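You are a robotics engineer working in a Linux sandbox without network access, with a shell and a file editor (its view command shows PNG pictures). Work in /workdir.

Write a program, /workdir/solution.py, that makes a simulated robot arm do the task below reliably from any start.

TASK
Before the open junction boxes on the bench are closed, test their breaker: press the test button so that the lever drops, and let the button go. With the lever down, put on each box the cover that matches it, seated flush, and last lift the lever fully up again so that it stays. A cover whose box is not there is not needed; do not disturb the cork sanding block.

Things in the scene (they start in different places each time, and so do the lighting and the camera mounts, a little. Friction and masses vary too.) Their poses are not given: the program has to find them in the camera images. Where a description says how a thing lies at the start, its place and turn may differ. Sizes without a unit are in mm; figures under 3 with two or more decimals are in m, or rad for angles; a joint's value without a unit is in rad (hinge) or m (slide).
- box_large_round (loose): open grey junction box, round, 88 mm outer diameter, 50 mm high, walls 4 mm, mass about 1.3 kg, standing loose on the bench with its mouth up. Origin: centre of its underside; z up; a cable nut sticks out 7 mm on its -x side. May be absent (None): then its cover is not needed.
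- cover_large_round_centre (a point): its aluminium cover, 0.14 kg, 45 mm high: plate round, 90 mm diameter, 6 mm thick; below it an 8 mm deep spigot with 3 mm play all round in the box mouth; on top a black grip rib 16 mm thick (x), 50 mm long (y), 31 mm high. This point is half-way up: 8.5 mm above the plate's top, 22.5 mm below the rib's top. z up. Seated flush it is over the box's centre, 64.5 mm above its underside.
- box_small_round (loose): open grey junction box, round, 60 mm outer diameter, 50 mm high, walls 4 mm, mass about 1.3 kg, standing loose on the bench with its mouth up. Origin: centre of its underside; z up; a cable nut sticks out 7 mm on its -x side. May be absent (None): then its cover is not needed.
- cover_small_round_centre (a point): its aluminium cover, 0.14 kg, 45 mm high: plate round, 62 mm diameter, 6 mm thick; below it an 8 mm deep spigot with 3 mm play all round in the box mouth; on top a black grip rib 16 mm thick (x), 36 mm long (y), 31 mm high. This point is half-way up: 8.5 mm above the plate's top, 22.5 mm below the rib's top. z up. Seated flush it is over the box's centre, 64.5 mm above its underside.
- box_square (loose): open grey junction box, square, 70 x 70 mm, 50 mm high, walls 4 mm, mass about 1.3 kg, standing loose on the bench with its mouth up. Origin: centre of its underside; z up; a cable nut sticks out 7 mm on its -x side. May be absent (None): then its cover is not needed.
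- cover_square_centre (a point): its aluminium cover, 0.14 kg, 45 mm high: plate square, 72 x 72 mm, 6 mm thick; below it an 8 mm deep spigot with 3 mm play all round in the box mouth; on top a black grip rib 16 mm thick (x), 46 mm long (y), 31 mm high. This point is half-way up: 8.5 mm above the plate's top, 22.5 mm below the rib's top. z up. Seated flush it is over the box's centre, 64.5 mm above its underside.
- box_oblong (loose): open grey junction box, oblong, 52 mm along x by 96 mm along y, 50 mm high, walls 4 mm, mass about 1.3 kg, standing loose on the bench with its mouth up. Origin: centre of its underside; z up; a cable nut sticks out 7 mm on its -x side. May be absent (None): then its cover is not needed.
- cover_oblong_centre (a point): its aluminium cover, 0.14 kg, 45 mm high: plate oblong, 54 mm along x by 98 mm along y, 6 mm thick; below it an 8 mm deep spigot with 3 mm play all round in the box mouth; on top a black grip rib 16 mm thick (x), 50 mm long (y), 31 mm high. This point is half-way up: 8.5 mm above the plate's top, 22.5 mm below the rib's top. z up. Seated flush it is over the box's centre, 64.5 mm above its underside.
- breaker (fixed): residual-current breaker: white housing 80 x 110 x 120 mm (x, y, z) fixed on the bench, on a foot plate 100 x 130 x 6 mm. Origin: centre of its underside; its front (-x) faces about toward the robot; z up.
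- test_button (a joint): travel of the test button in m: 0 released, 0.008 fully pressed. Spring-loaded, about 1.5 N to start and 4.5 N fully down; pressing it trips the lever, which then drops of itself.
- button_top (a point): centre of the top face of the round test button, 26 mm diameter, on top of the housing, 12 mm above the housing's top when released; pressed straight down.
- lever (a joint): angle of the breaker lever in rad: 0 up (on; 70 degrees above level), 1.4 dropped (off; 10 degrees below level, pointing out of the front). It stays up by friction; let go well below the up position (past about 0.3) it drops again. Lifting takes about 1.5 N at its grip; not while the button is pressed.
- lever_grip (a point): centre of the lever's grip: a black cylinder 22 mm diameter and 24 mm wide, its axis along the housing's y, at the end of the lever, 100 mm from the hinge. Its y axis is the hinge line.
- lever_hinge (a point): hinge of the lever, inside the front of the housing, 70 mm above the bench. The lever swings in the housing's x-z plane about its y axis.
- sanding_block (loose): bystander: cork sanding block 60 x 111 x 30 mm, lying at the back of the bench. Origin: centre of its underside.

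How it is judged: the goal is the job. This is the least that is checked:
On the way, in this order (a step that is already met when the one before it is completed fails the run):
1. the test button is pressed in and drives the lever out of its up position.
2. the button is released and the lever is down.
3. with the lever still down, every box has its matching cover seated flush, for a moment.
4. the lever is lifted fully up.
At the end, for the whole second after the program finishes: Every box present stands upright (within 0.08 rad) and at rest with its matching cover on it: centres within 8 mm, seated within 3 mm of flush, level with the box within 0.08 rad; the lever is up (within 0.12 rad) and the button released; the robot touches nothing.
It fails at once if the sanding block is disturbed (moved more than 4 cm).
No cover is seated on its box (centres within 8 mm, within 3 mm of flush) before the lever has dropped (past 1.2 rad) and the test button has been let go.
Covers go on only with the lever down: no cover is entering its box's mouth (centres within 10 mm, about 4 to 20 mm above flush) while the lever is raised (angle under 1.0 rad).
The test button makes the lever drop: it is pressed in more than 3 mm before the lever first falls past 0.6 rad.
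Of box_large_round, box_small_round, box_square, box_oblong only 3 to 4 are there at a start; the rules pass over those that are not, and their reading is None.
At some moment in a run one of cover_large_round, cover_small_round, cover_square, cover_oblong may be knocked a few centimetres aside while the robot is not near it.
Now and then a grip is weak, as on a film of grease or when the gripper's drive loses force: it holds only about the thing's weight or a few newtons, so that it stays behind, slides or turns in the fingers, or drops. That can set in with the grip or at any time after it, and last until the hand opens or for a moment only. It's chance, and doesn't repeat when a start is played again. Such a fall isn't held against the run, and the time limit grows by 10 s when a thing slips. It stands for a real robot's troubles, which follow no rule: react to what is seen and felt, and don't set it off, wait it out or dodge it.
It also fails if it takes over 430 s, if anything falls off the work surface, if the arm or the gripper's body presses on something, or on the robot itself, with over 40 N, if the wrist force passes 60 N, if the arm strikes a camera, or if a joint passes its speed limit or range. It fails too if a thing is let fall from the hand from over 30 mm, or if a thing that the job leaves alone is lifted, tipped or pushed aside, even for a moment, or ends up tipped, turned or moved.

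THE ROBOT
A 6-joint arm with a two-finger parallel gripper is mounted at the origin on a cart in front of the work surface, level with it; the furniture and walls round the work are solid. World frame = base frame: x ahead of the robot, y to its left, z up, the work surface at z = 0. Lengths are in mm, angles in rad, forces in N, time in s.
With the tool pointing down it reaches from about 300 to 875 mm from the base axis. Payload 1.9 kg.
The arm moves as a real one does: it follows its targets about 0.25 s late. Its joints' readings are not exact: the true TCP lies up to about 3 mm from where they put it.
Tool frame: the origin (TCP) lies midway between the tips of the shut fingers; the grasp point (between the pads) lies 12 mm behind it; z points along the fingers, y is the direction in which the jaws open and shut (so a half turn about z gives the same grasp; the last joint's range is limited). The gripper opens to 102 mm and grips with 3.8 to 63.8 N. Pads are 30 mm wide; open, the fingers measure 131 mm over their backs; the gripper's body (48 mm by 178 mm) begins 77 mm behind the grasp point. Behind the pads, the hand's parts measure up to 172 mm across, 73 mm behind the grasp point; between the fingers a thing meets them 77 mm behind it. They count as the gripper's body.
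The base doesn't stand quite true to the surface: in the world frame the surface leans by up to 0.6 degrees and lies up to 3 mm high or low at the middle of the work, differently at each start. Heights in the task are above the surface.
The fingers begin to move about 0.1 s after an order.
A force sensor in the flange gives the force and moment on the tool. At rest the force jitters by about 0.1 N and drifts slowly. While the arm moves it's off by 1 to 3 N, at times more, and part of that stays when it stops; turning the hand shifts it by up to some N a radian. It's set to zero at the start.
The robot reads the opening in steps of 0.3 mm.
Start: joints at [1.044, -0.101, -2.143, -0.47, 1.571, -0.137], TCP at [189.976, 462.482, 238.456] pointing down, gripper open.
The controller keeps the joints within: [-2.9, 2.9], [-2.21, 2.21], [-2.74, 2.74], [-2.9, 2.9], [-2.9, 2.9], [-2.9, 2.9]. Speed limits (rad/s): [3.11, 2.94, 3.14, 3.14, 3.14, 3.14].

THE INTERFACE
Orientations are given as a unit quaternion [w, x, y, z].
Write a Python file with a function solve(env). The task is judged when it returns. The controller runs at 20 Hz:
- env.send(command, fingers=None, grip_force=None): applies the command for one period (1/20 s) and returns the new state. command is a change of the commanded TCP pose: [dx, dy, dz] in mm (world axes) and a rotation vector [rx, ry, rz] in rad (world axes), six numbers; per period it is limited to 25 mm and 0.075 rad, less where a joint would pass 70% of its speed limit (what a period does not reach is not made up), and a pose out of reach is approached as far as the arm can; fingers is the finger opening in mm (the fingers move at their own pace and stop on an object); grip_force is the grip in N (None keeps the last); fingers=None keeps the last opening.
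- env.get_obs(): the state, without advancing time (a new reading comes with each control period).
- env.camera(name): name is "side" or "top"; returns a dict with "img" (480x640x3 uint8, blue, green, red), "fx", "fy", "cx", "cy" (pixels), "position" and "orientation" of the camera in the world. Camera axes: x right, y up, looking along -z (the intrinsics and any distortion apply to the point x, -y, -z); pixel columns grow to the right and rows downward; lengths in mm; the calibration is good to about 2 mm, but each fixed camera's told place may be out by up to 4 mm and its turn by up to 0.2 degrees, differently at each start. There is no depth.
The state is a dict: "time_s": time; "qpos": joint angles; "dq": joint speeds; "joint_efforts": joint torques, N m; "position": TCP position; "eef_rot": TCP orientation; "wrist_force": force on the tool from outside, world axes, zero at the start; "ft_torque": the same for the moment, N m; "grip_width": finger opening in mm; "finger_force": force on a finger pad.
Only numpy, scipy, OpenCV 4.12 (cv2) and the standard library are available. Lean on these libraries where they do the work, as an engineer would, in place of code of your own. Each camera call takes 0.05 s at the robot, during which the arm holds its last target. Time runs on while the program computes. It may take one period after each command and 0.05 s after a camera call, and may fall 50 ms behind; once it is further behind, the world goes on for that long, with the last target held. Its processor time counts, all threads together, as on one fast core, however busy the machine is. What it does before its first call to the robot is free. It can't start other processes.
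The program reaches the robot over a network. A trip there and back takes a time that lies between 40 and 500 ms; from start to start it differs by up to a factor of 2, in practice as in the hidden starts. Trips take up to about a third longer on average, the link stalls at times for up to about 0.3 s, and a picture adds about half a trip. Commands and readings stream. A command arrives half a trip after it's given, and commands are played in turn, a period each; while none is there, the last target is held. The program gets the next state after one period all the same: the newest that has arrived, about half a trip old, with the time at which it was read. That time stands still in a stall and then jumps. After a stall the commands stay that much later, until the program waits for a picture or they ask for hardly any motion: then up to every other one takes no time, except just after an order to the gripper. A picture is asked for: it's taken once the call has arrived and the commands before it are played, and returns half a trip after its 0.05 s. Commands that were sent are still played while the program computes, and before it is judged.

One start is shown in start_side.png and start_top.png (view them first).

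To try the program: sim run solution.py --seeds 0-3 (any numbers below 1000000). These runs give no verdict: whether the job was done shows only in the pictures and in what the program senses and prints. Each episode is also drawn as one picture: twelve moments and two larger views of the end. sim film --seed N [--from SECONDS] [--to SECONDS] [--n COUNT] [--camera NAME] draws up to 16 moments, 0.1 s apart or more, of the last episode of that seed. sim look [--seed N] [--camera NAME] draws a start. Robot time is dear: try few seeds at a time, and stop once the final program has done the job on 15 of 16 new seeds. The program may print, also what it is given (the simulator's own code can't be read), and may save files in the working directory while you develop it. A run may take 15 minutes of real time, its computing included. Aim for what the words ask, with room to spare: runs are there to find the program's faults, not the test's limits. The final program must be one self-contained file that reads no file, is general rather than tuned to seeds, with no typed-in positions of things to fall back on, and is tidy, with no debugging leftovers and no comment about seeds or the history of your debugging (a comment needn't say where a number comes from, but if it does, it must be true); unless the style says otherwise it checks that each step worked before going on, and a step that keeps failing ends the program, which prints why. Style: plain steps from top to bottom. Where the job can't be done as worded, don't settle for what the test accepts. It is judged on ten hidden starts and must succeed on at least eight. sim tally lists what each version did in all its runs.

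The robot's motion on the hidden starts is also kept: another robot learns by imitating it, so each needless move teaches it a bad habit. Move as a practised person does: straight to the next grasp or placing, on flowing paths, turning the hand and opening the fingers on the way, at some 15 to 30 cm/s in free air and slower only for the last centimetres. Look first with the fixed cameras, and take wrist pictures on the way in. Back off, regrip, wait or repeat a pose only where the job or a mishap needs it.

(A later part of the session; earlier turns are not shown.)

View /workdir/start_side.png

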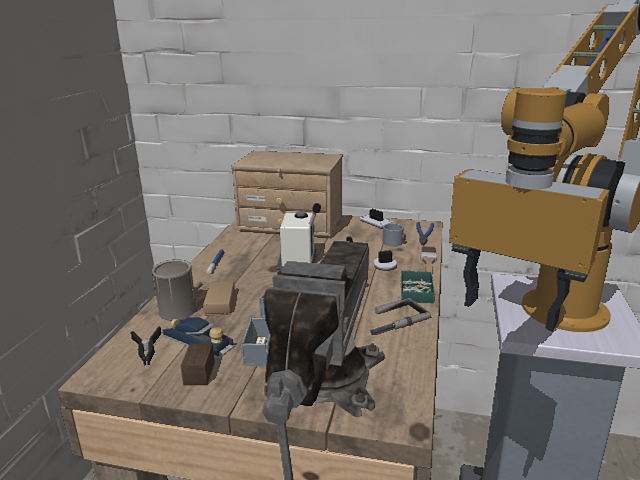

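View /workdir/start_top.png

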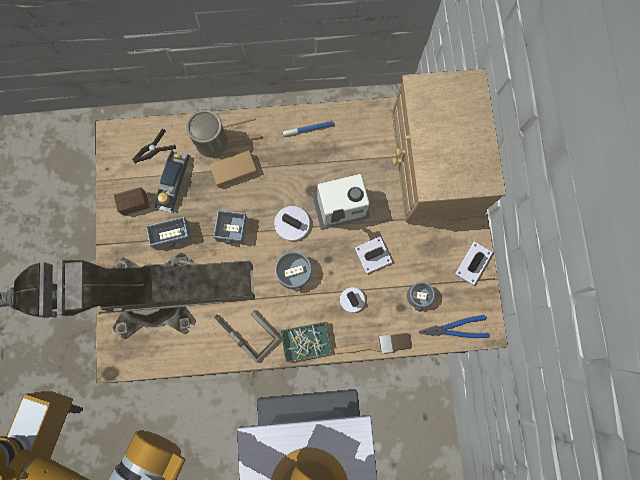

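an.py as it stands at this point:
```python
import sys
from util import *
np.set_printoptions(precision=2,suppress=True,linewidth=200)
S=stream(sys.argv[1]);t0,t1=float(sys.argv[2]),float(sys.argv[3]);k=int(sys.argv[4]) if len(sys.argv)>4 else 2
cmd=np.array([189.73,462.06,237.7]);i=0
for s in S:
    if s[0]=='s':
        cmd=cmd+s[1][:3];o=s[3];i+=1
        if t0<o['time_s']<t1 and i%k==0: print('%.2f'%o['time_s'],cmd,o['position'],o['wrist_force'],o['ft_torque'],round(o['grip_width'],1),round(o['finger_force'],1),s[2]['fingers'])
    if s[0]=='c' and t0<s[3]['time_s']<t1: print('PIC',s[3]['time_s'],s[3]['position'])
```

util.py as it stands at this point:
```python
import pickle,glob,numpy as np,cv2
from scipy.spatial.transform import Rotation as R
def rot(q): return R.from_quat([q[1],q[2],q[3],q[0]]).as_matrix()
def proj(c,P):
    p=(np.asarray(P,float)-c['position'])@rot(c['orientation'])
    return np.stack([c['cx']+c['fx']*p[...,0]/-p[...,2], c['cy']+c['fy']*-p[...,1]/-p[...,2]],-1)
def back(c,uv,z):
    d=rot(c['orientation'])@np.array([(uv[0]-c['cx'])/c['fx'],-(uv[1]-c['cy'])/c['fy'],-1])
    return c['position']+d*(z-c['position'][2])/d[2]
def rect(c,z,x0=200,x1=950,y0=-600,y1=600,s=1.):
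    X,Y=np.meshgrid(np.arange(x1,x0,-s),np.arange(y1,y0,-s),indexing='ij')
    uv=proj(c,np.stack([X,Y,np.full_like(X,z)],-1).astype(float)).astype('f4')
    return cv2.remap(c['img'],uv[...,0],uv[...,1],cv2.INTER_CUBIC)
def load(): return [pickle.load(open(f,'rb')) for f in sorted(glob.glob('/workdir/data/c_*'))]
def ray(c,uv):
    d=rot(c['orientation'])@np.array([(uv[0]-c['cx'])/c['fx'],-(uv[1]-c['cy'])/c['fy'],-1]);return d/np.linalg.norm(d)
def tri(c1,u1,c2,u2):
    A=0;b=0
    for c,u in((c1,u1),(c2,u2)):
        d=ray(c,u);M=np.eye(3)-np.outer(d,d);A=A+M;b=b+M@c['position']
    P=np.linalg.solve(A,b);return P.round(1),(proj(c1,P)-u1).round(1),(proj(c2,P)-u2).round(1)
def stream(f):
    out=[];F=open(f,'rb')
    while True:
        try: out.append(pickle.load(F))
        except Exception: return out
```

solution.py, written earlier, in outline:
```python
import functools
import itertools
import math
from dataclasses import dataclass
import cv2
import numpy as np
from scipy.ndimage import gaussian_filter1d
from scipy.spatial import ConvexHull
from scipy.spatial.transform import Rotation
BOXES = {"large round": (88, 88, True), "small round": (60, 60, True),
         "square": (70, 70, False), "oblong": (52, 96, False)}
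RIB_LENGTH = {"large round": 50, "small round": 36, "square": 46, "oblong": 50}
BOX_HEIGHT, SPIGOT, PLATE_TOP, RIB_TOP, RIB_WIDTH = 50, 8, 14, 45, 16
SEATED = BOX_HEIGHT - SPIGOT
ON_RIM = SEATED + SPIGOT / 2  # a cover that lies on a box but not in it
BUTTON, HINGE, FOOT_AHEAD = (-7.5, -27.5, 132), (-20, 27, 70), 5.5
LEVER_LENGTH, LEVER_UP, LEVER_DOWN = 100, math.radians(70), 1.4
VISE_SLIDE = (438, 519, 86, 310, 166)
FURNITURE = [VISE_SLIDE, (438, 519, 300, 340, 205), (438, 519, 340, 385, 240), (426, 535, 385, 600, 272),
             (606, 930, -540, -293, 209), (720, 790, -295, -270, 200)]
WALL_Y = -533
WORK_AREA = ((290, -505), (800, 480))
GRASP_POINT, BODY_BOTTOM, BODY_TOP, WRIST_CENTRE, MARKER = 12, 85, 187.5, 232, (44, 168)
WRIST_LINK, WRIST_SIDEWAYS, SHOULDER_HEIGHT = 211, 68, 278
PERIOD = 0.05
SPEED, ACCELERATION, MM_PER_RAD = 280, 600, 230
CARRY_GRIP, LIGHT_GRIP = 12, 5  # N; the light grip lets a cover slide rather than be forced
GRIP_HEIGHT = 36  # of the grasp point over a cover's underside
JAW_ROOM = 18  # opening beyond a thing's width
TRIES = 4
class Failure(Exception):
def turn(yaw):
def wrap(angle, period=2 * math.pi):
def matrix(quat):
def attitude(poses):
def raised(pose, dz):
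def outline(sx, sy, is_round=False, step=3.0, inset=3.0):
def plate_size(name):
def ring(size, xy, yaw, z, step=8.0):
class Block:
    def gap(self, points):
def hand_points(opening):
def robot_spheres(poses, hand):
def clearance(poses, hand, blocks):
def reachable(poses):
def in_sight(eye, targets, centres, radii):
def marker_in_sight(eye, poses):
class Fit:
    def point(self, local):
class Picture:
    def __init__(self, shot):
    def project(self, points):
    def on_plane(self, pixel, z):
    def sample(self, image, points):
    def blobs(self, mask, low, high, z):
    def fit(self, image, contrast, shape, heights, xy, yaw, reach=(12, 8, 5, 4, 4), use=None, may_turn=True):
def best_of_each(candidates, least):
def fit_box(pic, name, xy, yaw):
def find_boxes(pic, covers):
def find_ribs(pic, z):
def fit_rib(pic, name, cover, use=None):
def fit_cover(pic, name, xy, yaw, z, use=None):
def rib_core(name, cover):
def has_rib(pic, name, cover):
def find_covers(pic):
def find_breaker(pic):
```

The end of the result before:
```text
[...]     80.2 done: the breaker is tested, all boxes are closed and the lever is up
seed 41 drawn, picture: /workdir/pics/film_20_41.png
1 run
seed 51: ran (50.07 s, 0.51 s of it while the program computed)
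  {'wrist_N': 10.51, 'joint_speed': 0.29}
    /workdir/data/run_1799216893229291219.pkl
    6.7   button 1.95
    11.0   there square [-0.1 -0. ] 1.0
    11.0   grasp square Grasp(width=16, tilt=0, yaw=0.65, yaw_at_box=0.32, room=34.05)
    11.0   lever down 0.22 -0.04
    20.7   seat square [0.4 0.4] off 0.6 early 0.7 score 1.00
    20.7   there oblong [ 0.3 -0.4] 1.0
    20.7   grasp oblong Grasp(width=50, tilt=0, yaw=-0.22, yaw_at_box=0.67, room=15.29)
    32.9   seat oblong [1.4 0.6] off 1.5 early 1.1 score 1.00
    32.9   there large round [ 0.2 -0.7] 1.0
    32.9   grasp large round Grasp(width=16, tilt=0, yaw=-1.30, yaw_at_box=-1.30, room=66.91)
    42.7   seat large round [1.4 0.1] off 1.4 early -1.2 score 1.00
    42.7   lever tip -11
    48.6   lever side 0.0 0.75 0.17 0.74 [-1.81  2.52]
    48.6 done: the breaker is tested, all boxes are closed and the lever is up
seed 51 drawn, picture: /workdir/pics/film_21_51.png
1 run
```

```bash
cd /workdir; python3 an.py data/run_1799216893402919928.pkl 61.5 70 2 | cut -c1-140; echo; python3 an.py data/run_1799216893465295197.pkl 30.3 32 2| cut -c1-140;echo; python3 an.py data/run_1799216893465295197.pkl 58.8 60.5 2| cut -c1-140; sim film --seed 16 --from 63 --to 69.4 --n 16 --camera side
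```

```text
61.56 [509.87 -58.91  45.17] [510.25 -59.    97.38] [-2.84  1.39  0.46] [ 0.05  0.13 -0.08] 36.1 0.0 36
61.66 [509.87 -58.91  44.7 ] [510.69 -59.11  93.82] [-2.56  1.14  0.97] [ 0.04  0.12 -0.09] 36.1 0.0 36
61.74 [509.87 -58.91  44.7 ] [510.98 -59.18  87.34] [-3.18  1.56  1.02] [ 0.06  0.13 -0.09] 36.1 0.0 36
61.83 [509.87 -58.91  44.7 ] [510.7  -59.11  76.52] [-2.64  1.28  0.53] [ 0.05  0.11 -0.09] 36.1 0.0 36
61.96 [509.87 -58.91  44.7 ] [509.62 -58.85  60.78] [-3.    0.85  0.  ] [ 0.05  0.12 -0.09] 36.1 0.0 0
62.04 [509.87 -58.91  44.7 ] [509.04 -58.69  53.06] [-3.39  1.14  0.05] [ 0.04  0.14 -0.09] 36.1 0.0 0
62.12 [509.87 -58.91  44.7 ] [509.12 -58.72  48.91] [-3.14  1.03  0.23] [ 0.05  0.14 -0.09] 36.1 0.0 0
62.23 [509.87 -58.91  44.7 ] [509.83 -58.89  47.38] [-3.1   1.66  0.25] [ 0.05  0.14 -0.1 ] 36.1 0.0 0
62.36 [509.81 -58.91  45.17] [510.47 -59.03  47.  ] [-2.93  1.73  0.62] [ 0.05  0.14 -0.1 ] 36.1 0.0 0
62.45 [509.34 -58.91  48.52] [510.53 -58.9   46.65] [-2.81  1.15 -0.14] [-0.02  0.08 -0.09] 23.8 4.7 0
62.56 [508.54 -58.92  56.74] [510.59 -58.91  46.49] [-7.28  1.43  6.87] [-0.01  1.02 -0.05] 23.8 10.0 0
62.59 [508.5  -58.92  67.53] [510.6  -58.92  46.47] [-7.82  1.35  8.17] [ 0.01  1.15 -0.06] 23.8 10.0 0
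62.69 [509.67 -58.91  78.46] [510.61 -58.92  46.47] [-8.5   1.83  8.86] [ 0.02  1.25 -0.05] 23.8 10.0 0
62.77 [512.01 -58.89  89.2 ] [510.61 -58.92  46.47] [-8.28  1.44  8.59] [ 0.02  1.22 -0.05] 23.8 10.0 0
62.95 [515.53 -58.87  99.62] [510.38 -58.87  47.3 ] [ 3.04 -1.19 -2.23] [-0.52 -0.84 -0.15] 23.8 10.0 0
63.02 [520.16 -58.83 109.59] [509.94 -58.85  49.74] [ 1.19 -1.14 -2.22] [-0.67 -0.55 -0.15] 23.8 10.0 0
63.12 [525.86 -58.79 118.99] [509.23 -58.81  55.05] [ 0.58 -2.51 -2.86] [-0.88 -0.43 -0.13] 23.8 10.0 0
63.20 [532.55 -58.73 127.71] [508.8  -58.76  60.49] [ 0.51 -3.84 -2.72] [-1.06 -0.51 -0.13] 23.8 10.0 0
63.33 [540.17 -58.68 135.64] [508.93 -58.76  72.59] [-1.36 -0.62 -2.6 ] [-0.54 -0.05 -0.16] 23.8 10.0 0
63.43 [548.61 -58.61 142.68] [510.26 -58.72  82.42] [-3.73  0.45 -2.69] [-0.3   0.38 -0.16] 23.8 10.0 0
63.54 [557.78 -58.54 148.76] [513.   -58.63  93.18] [-5.79  0.38 -1.34] [-0.3   0.89 -0.16] 23.8 10.0 0
63.65 [567.2  -58.47 153.62] [517.13 -58.54 103.75] [-8.12  1.31 -0.4 ] [-0.18  1.31 -0.15] 24.2 10.0 0
63.75 [574.06 -58.41 156.43] [522.21 -58.44 113.22] [-9.62  1.43  0.3 ] [-0.04  1.63 -0.14] 23.8 10.0 0
63.86 [576.41 -58.4  157.31] [529.08 -58.32 123.01] [-10.23   2.57   1.86] [ 0.09  1.73 -0.14] 23.8 10.0 0
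63.96 [576.68 -58.39 157.42] [536.55 -58.18 131.45] [-9.74  2.59  3.12] [ 0.19  1.62 -0.14] 24.2 10.0 0
63.99 [576.68 -58.39 157.42] [539.24 -58.15 134.09] [-9.68  3.27  3.36] [ 0.21  1.58 -0.15] 24.2 10.0 0
64.15 [576.68 -58.39 157.42] [553.09 -57.91 145.68] [-7.28  2.97  0.34] [ 0.25  0.98 -0.17] 24.2 10.0 0
64.26 [576.68 -58.39 157.42] [562.52 -57.77 151.49] [-6.37  3.69  1.61] [ 0.34  0.99 -0.17] 24.2 10.0 0
64.34 [576.68 -58.39 157.42] [568.49 -57.69 154.45] [-6.34  4.25  2.71] [ 0.46  1.04 -0.16] 24.2 10.0 42
64.46 [576.68 -58.39 157.42] [573.36 -57.62 156.5 ] [-6.42  5.01  4.12] [ 0.59  1.05 -0.17] 24.2 10.0 42
64.53 [576.68 -58.39 157.42] [574.63 -57.61 157.01] [-6.33  4.31  3.1 ] [ 0.62  0.97 -0.17] 24.2 10.0 42
64.61 [576.68 -58.39 157.42] [575.45 -57.6  157.34] [-6.01  5.44  2.17] [ 0.69  0.9  -0.18] 24.2 10.0 42
64.70 [576.68 -58.39 157.89] [575.94 -57.6  157.52] [-5.82  5.79  1.38] [ 0.76  0.84 -0.17] 24.2 10.0 42
64.85 [576.68 -58.39 161.28] [576.67 -58.01 158.06] [-2.53  1.61  0.29] [ 0.08  0.12 -0.09] 37.1 0.0 42
64.93 [576.68 -58.39 170.13] [576.91 -58.07 158.26] [-3.08  1.99 -0.06] [ 0.07  0.13 -0.1 ] 41.0 0.0 42
64.98 [576.68 -58.39 184.99] [576.94 -58.08 158.27] [-2.93  2.15  0.37] [ 0.07  0.13 -0.1 ] 41.7 0.0 42
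65.15 [576.68 -58.39 202.73] [576.97 -58.09 158.25] [-2.89  1.64  0.27] [ 0.07  0.13 -0.1 ] 42.0 0.0 42
65.25 [576.68 -58.39 216.65] [576.91 -58.07 158.22] [-3.1   1.7   0.26] [ 0.07  0.13 -0.1 ] 42.0 0.0 42
65.34 [576.68 -58.39 224.52] [576.55 -57.99 158.34] [-3.02  1.69 -0.46] [ 0.07  0.11 -0.1 ] 42.0 0.0 42
65.46 [576.68 -58.39 227.1 ] [576.25 -57.92 162.51] [-2.58  1.54 -1.07] [ 0.07  0.1  -0.09] 42.0 0.0 42
65.53 [576.68 -58.39 227.42] [576.38 -57.92 168.08] [-3.47  0.88 -0.34] [ 0.04  0.13 -0.09] 42.0 0.0 42
65.64 [576.68 -58.39 227.42] [576.99 -58.05 183.11] [-3.34  1.04 -0.59] [ 0.04  0.13 -0.1 ] 42.0 0.0 42
65.72 [576.68 -58.39 227.42] [577.53 -58.16 195.85] [-2.52  1.24 -0.77] [ 0.05  0.11 -0.08] 42.0 0.0 42
65.78 [576.68 -58.39 227.42] [577.85 -58.23 204.41] [-2.64  0.68 -0.28] [ 0.05  0.12 -0.09] 42.0 0.0 42
65.88 [576.68 -58.39 227.42] [578.1  -58.28 216.31] [-3.18  1.92 -0.21] [ 0.07  0.12 -0.1 ] 42.0 0.0 42
66.03 [576.68 -58.39 227.42] [577.56 -58.14 224.35] [-2.87  1.09  0.26] [ 0.06  0.12 -0.09] 42.0 0.0 42
66.16 [576.68 -58.39 227.42] [576.9  -57.99 226.03] [-2.71  1.73  0.4 ] [ 0.06  0.12 -0.1 ] 42.0 0.0 42
PIC 66.7333 [576.89 -57.97 228.04]
66.83 [576.29 -58.4  227.16] [576.9  -57.96 228.08] [-2.51  1.4  -0.28] [ 0.04  0.11 -0.09] 42.0 0.0 36
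66.92 [573.46 -58.42 225.3 ] [576.91 -57.97 228.12] [-2.67  1.56 -0.29] [ 0.06  0.11 -0.08] 42.0 0.0 36
67.00 [566.14 -58.48 220.32] [576.91 -57.97 228.13] [-2.3   1.27 -0.09] [ 0.06  0.11 -0.08] 42.0 0.0 36
67.14 [554.53 -58.56 211.18] [576.92 -57.96 228.15] [-2.58  1.32 -0.54] [ 0.06  0.11 -0.08] 42.0 0.0 36
67.23 [543.65 -58.65 197.2 ] [576.92 -57.97 228.17] [-2.73  1.49 -0.24] [ 0.06  0.1  -0.08] 38.7 0.0 36
67.31 [540.26 -58.67 178.83] [576.92 -57.97 228.2 ] [-2.76  1.16 -0.1 ] [ 0.06  0.11 -0.08] 36.7 0.0 36
67.46 [540.07 -58.68 160.3 ] [575.94 -57.74 227.74] [-2.31  1.53  0.15] [ 0.06  0.1  -0.08] 36.1 0.0 36
67.53 [540.07 -58.68 146.4 ] [573.54 -57.45 225.92] [-1.93  1.92  0.67] [ 0.06  0.07 -0.08] 36.1 0.0 36
67.66 [540.07 -58.68 138.55] [565.17 -57.55 219.61] [-2.34  0.65  0.15] [ 0.05  0.08 -0.07] 36.1 0.0 36
67.72 [540.07 -58.68 135.99] [559.2  -57.74 214.41] [-3.04  1.25  0.43] [ 0.03  0.13 -0.08] 36.1 0.0 36
67.85 [540.07 -58.68 135.68] [549.61 -58.07 200.5 ] [-2.11  1.27  0.58] [ 0.04  0.14 -0.08] 36.1 0.0 36
67.95 [540.07 -58.68 135.68] [545.34 -58.2  185.33] [-3.15  0.94  0.2 ] [ 0.05  0.15 -0.08] 36.1 0.0 36
68.03 [540.07 -58.68 135.68] [543.25 -58.15 172.52] [-2.78  1.85 -0.18] [ 0.06  0.14 -0.08] 36.1 0.0 36
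68.12 [540.07 -58.68 135.68] [541.44 -58.   158.31] [-2.8   1.57 -1.01] [ 0.04  0.14 -0.08] 36.1 0.0 0
68.20 [540.07 -58.68 135.68] [540.42 -57.89 148.77] [-3.21  0.94 -0.47] [ 0.03  0.12 -0.07] 36.1 0.0 0
68.33 [540.07 -58.68 135.68] [540.25 -57.98 141.07] [-3.03  1.25  0.2 ] [ 0.04  0.12 -0.08] 36.1 0.0 0
68.38 [540.07 -58.68 135.68] [540.37 -58.05 140.04] [-2.49  1.49  0.3 ] [ 0.05  0.13 -0.09] 36.1 0.0 0
68.54 [540.43 -58.67 136.  ] [540.69 -58.23 138.28] [-2.63  1.27 -0.06] [ 0.05  0.11 -0.08] 36.1 0.0 0
68.62 [542.97 -58.65 138.22] [540.65 -58.26 137.75] [-2.62  1.81 -0.13] [ 0.07  0.1  -0.08] 21.8 0.0 0
68.75 [549.43 -58.6  143.34] [540.52 -58.26 137.14] [-2.79  1.61 -0.32] [ 0.06  0.11 -0.09] 2.0 0.0 0
68.81 [558.48 -58.53 149.21] [540.47 -58.26 136.95] [-2.42  1.81 -0.27] [ 0.07  0.11 -0.08] 0.7 0.0 0
68.96 [567.83 -58.46 153.94] [540.4  -58.25 136.67] [-2.31  1.76 -0.01] [ 0.07  0.11 -0.08] 0.3 0.0 0
69.06 [574.31 -58.41 156.56] [540.38 -58.24 136.57] [-2.76  1.55 -0.35] [ 0.07  0.13 -0.08] 0.3 0.0 0
69.14 [576.45 -58.4  157.33] [541.16 -58.43 137.19] [-2.3   1.67 -0.29] [ 0.07  0.13 -0.09] 0.3 0.0 0

30.32 [708.69  18.85  27.93] [708.83  19.53  31.18] [ 0.23  0.22 -0.5 ] [ 0.  0. -0.] 34.1 0.0 0
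30.43 [708.69  18.85  27.93] [709.24  19.41  30.53] [-0.59  0.16  0.03] [ 0.01  0.   -0.  ] 34.1 0.0 0
30.52 [708.69  18.85  27.93] [709.26  19.35  30.02] [-0.19  0.36  0.12] [ 0.01  0.   -0.01] 31.8 0.0 0
30.62 [708.69  18.85  28.4 ] [709.38  19.24  29.73] [-0.75  0.52  2.5 ] [ 0.05  0.1  -0.01] 15.9 12.0 0
30.72 [708.69  18.85  31.78] [709.5   19.22  29.7 ] [-0.77  0.74  3.12] [ 0.    0.13 -0.01] 15.9 12.0 0
30.79 [708.69  18.85  40.64] [709.52  19.22  29.64] [0.06 0.51 1.8 ] [ 0.01 -0.04  0.  ] 15.9 12.0 0
30.91 [708.69  18.85  55.54] [709.36  19.23  29.2 ] [ 0.32 -0.1   1.55] [-0.1  -0.09 -0.  ] 15.9 12.0 0
31.02 [708.48  18.74  73.65] [709.31  19.23  29.08] [ 0.1  -0.11  1.57] [-0.09 -0.08  0.  ] 15.9 12.0 0
31.07 [705.69  17.35  88.24] [709.3   19.23  29.08] [0.43 0.17 1.07] [-0.08 -0.1  -0.  ] 15.9 12.0 0
31.20 [695.95  12.49  96.24] [708.36  19.19  30.6 ] [-0.41 -0.14 -1.26] [-0.02  0.01 -0.  ] 15.9 12.0 0
31.28 [679.89   4.46 100.52] [708.16  19.18  35.8 ] [-0.1  -0.4  -2.14] [-0.01 -0.01 -0.  ] 15.9 12.0 0
31.38 [658.58  -6.19 104.69] [708.47  19.16  47.38] [-0.34 -0.59 -1.76] [-0.12 -0.05  0.  ] 14.9 11.6 0
31.47 [635.75 -17.59 108.46] [708.84  19.12  60.33] [-0.91 -0.6  -0.82] [-0.    0.01  0.01] 2.6 0.0 0
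31.62 [618.67 -26.12 110.82] [706.76  17.37  83.52] [ 0.38 -0.02  0.33] [ 0.01 -0.05  0.  ] 0.3 0.0 0
31.72 [607.77 -31.56 112.12] [698.73  13.48  93.31] [0.97 0.15 0.26] [ 0.02 -0.05 -0.01] 0.3 0.0 0
31.82 [603.09 -33.9  112.63] [684.43   6.78  99.09] [ 0.14 -0.16 -0.63] [-0.   -0.04  0.01] 0.3 0.0 0
31.89 [603.09 -33.9  112.63] [671.1   -0.   102.97] [ 0.28  0.06 -0.37] [-0.01 -0.02  0.  ] 0.3 0.0 0

58.89 [466.48 -24.66  30.68] [467.03 -24.44  28.24] [-1.22 -0.59  4.58] [-0.02  0.19  0.01] 15.9 12.0 0
58.99 [466.48 -24.66  39.54] [467.08 -24.47  28.13] [ 0.33 -0.9   1.44] [-0.14 -0.11  0.01] 15.9 10.2 0
59.08 [466.48 -24.66  54.5 ] [466.94 -24.43  27.89] [ 0.01 -0.74  1.08] [-0.1  -0.09  0.  ] 15.9 9.7 0
59.17 [466.49 -24.79  73.81] [466.91 -24.43  27.82] [-0.11 -0.66  0.73] [-0.11 -0.08  0.01] 15.9 9.7 0
59.27 [466.65 -27.18  91.18] [466.4  -24.32  27.87] [-0.03 -0.23 -1.22] [-0.03 -0.03  0.  ] 15.9 9.7 0
59.38 [467.21 -35.5  103.92] [466.09 -24.25  31.13] [ 0.11 -0.07 -1.87] [0. 0. 0.] 15.9 9.7 0
59.48 [468.1  -48.57 116.47] [466.12 -24.26  39.2 ] [-0.29 -0.21 -1.51] [0.   0.01 0.  ] 15.9 9.7 0
59.58 [469.14 -64.08 130.65] [466.21 -24.27  52.08] [-0.42 -0.12 -1.25] [-0.01 -0.01 -0.01] 6.3 0.0 0
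59.65 [470.01 -76.96 139.95] [466.43 -24.34  62.77] [-0.27  0.45 -0.37] [0.   0.01 0.  ] 1.7 0.0 0
59.77 [470.67 -86.62 143.03] [467.94 -27.13  83.99] [-0.35  0.38 -0.1 ] [0.02 0.   0.01] 0.3 0.0 0
59.89 [471.05 -92.29 143.89] [468.65 -35.14 100.64] [0.49 0.07 0.05] [ 0.01 -0.    0.01] 0.3 0.0 0
59.98 [471.13 -93.45 144.04] [469.06 -44.14 111.59] [-1.07  0.56 -0.78] [ 0.02 -0.   -0.01] 0.3 0.0 0
60.08 [471.13 -93.45 144.04] [470.27 -58.09 125.73] [-0.68  0.22  0.73] [-0.   -0.01 -0.  ] 0.3 0.0 0
60.19 [471.13 -93.45 144.04] [471.33 -71.39 136.36] [-0.02 -0.18  0.7 ] [-0.02  0.01 -0.01] 0.3 0.0 0
60.28 [471.13 -93.45 144.04] [471.48 -80.4  140.82] [-0.67 -0.3   0.04] [-0.05  0.01  0.  ] 0.3 0.0 0
60.37 [471.13 -93.45 144.04] [471.2  -86.06 142.21] [-0.8  -0.07 -0.41] [-0.03 -0.   -0.01] 0.3 0.0 0
60.48 [471.13 -93.45 144.04] [470.9  -90.01 142.87] [-0.23 -0.08 -0.73] [-0.02 -0.    0.01] 0.3 0.0 0
picture: /workdir/pics/part_2_16.png
```

View /workdir/pics/part_2_16.png

```bash
cd /workdir; cat > lev.py <<'E'
from util import *
from solution import *
ims=[];seen=set()
for f in sorted(glob.glob('data/run_*'))[::-1]:
    S=stream(f);P=[x for x in S if x[0]=='c' and x[1]=='side']
    k=tuple(P[0][2]['position'].round(1))
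    if len(P)<2 or k in seen: continue
    seen.add(k)
    K=find_breaker(Picture(S[0][2]));u=Picture(P[0][2]).project(K.point(lever_point(0))).astype(int)
    ims.append(np.vstack([cv2.resize(p[2]['img'][u[1]-25:u[1]+35,u[0]-25:u[0]+35],None,fx=4,fy=4,interpolation=2) for p in P[:2]]))
while len(ims)%6: ims.append(ims[0]*0)
cv2.imwrite('pics/a.png',np.vstack([np.hstack(ims[k:k+6]) for k in range(0,len(ims),6)]))
E
python3 lev.py
```

View /workdir/pics/a.png

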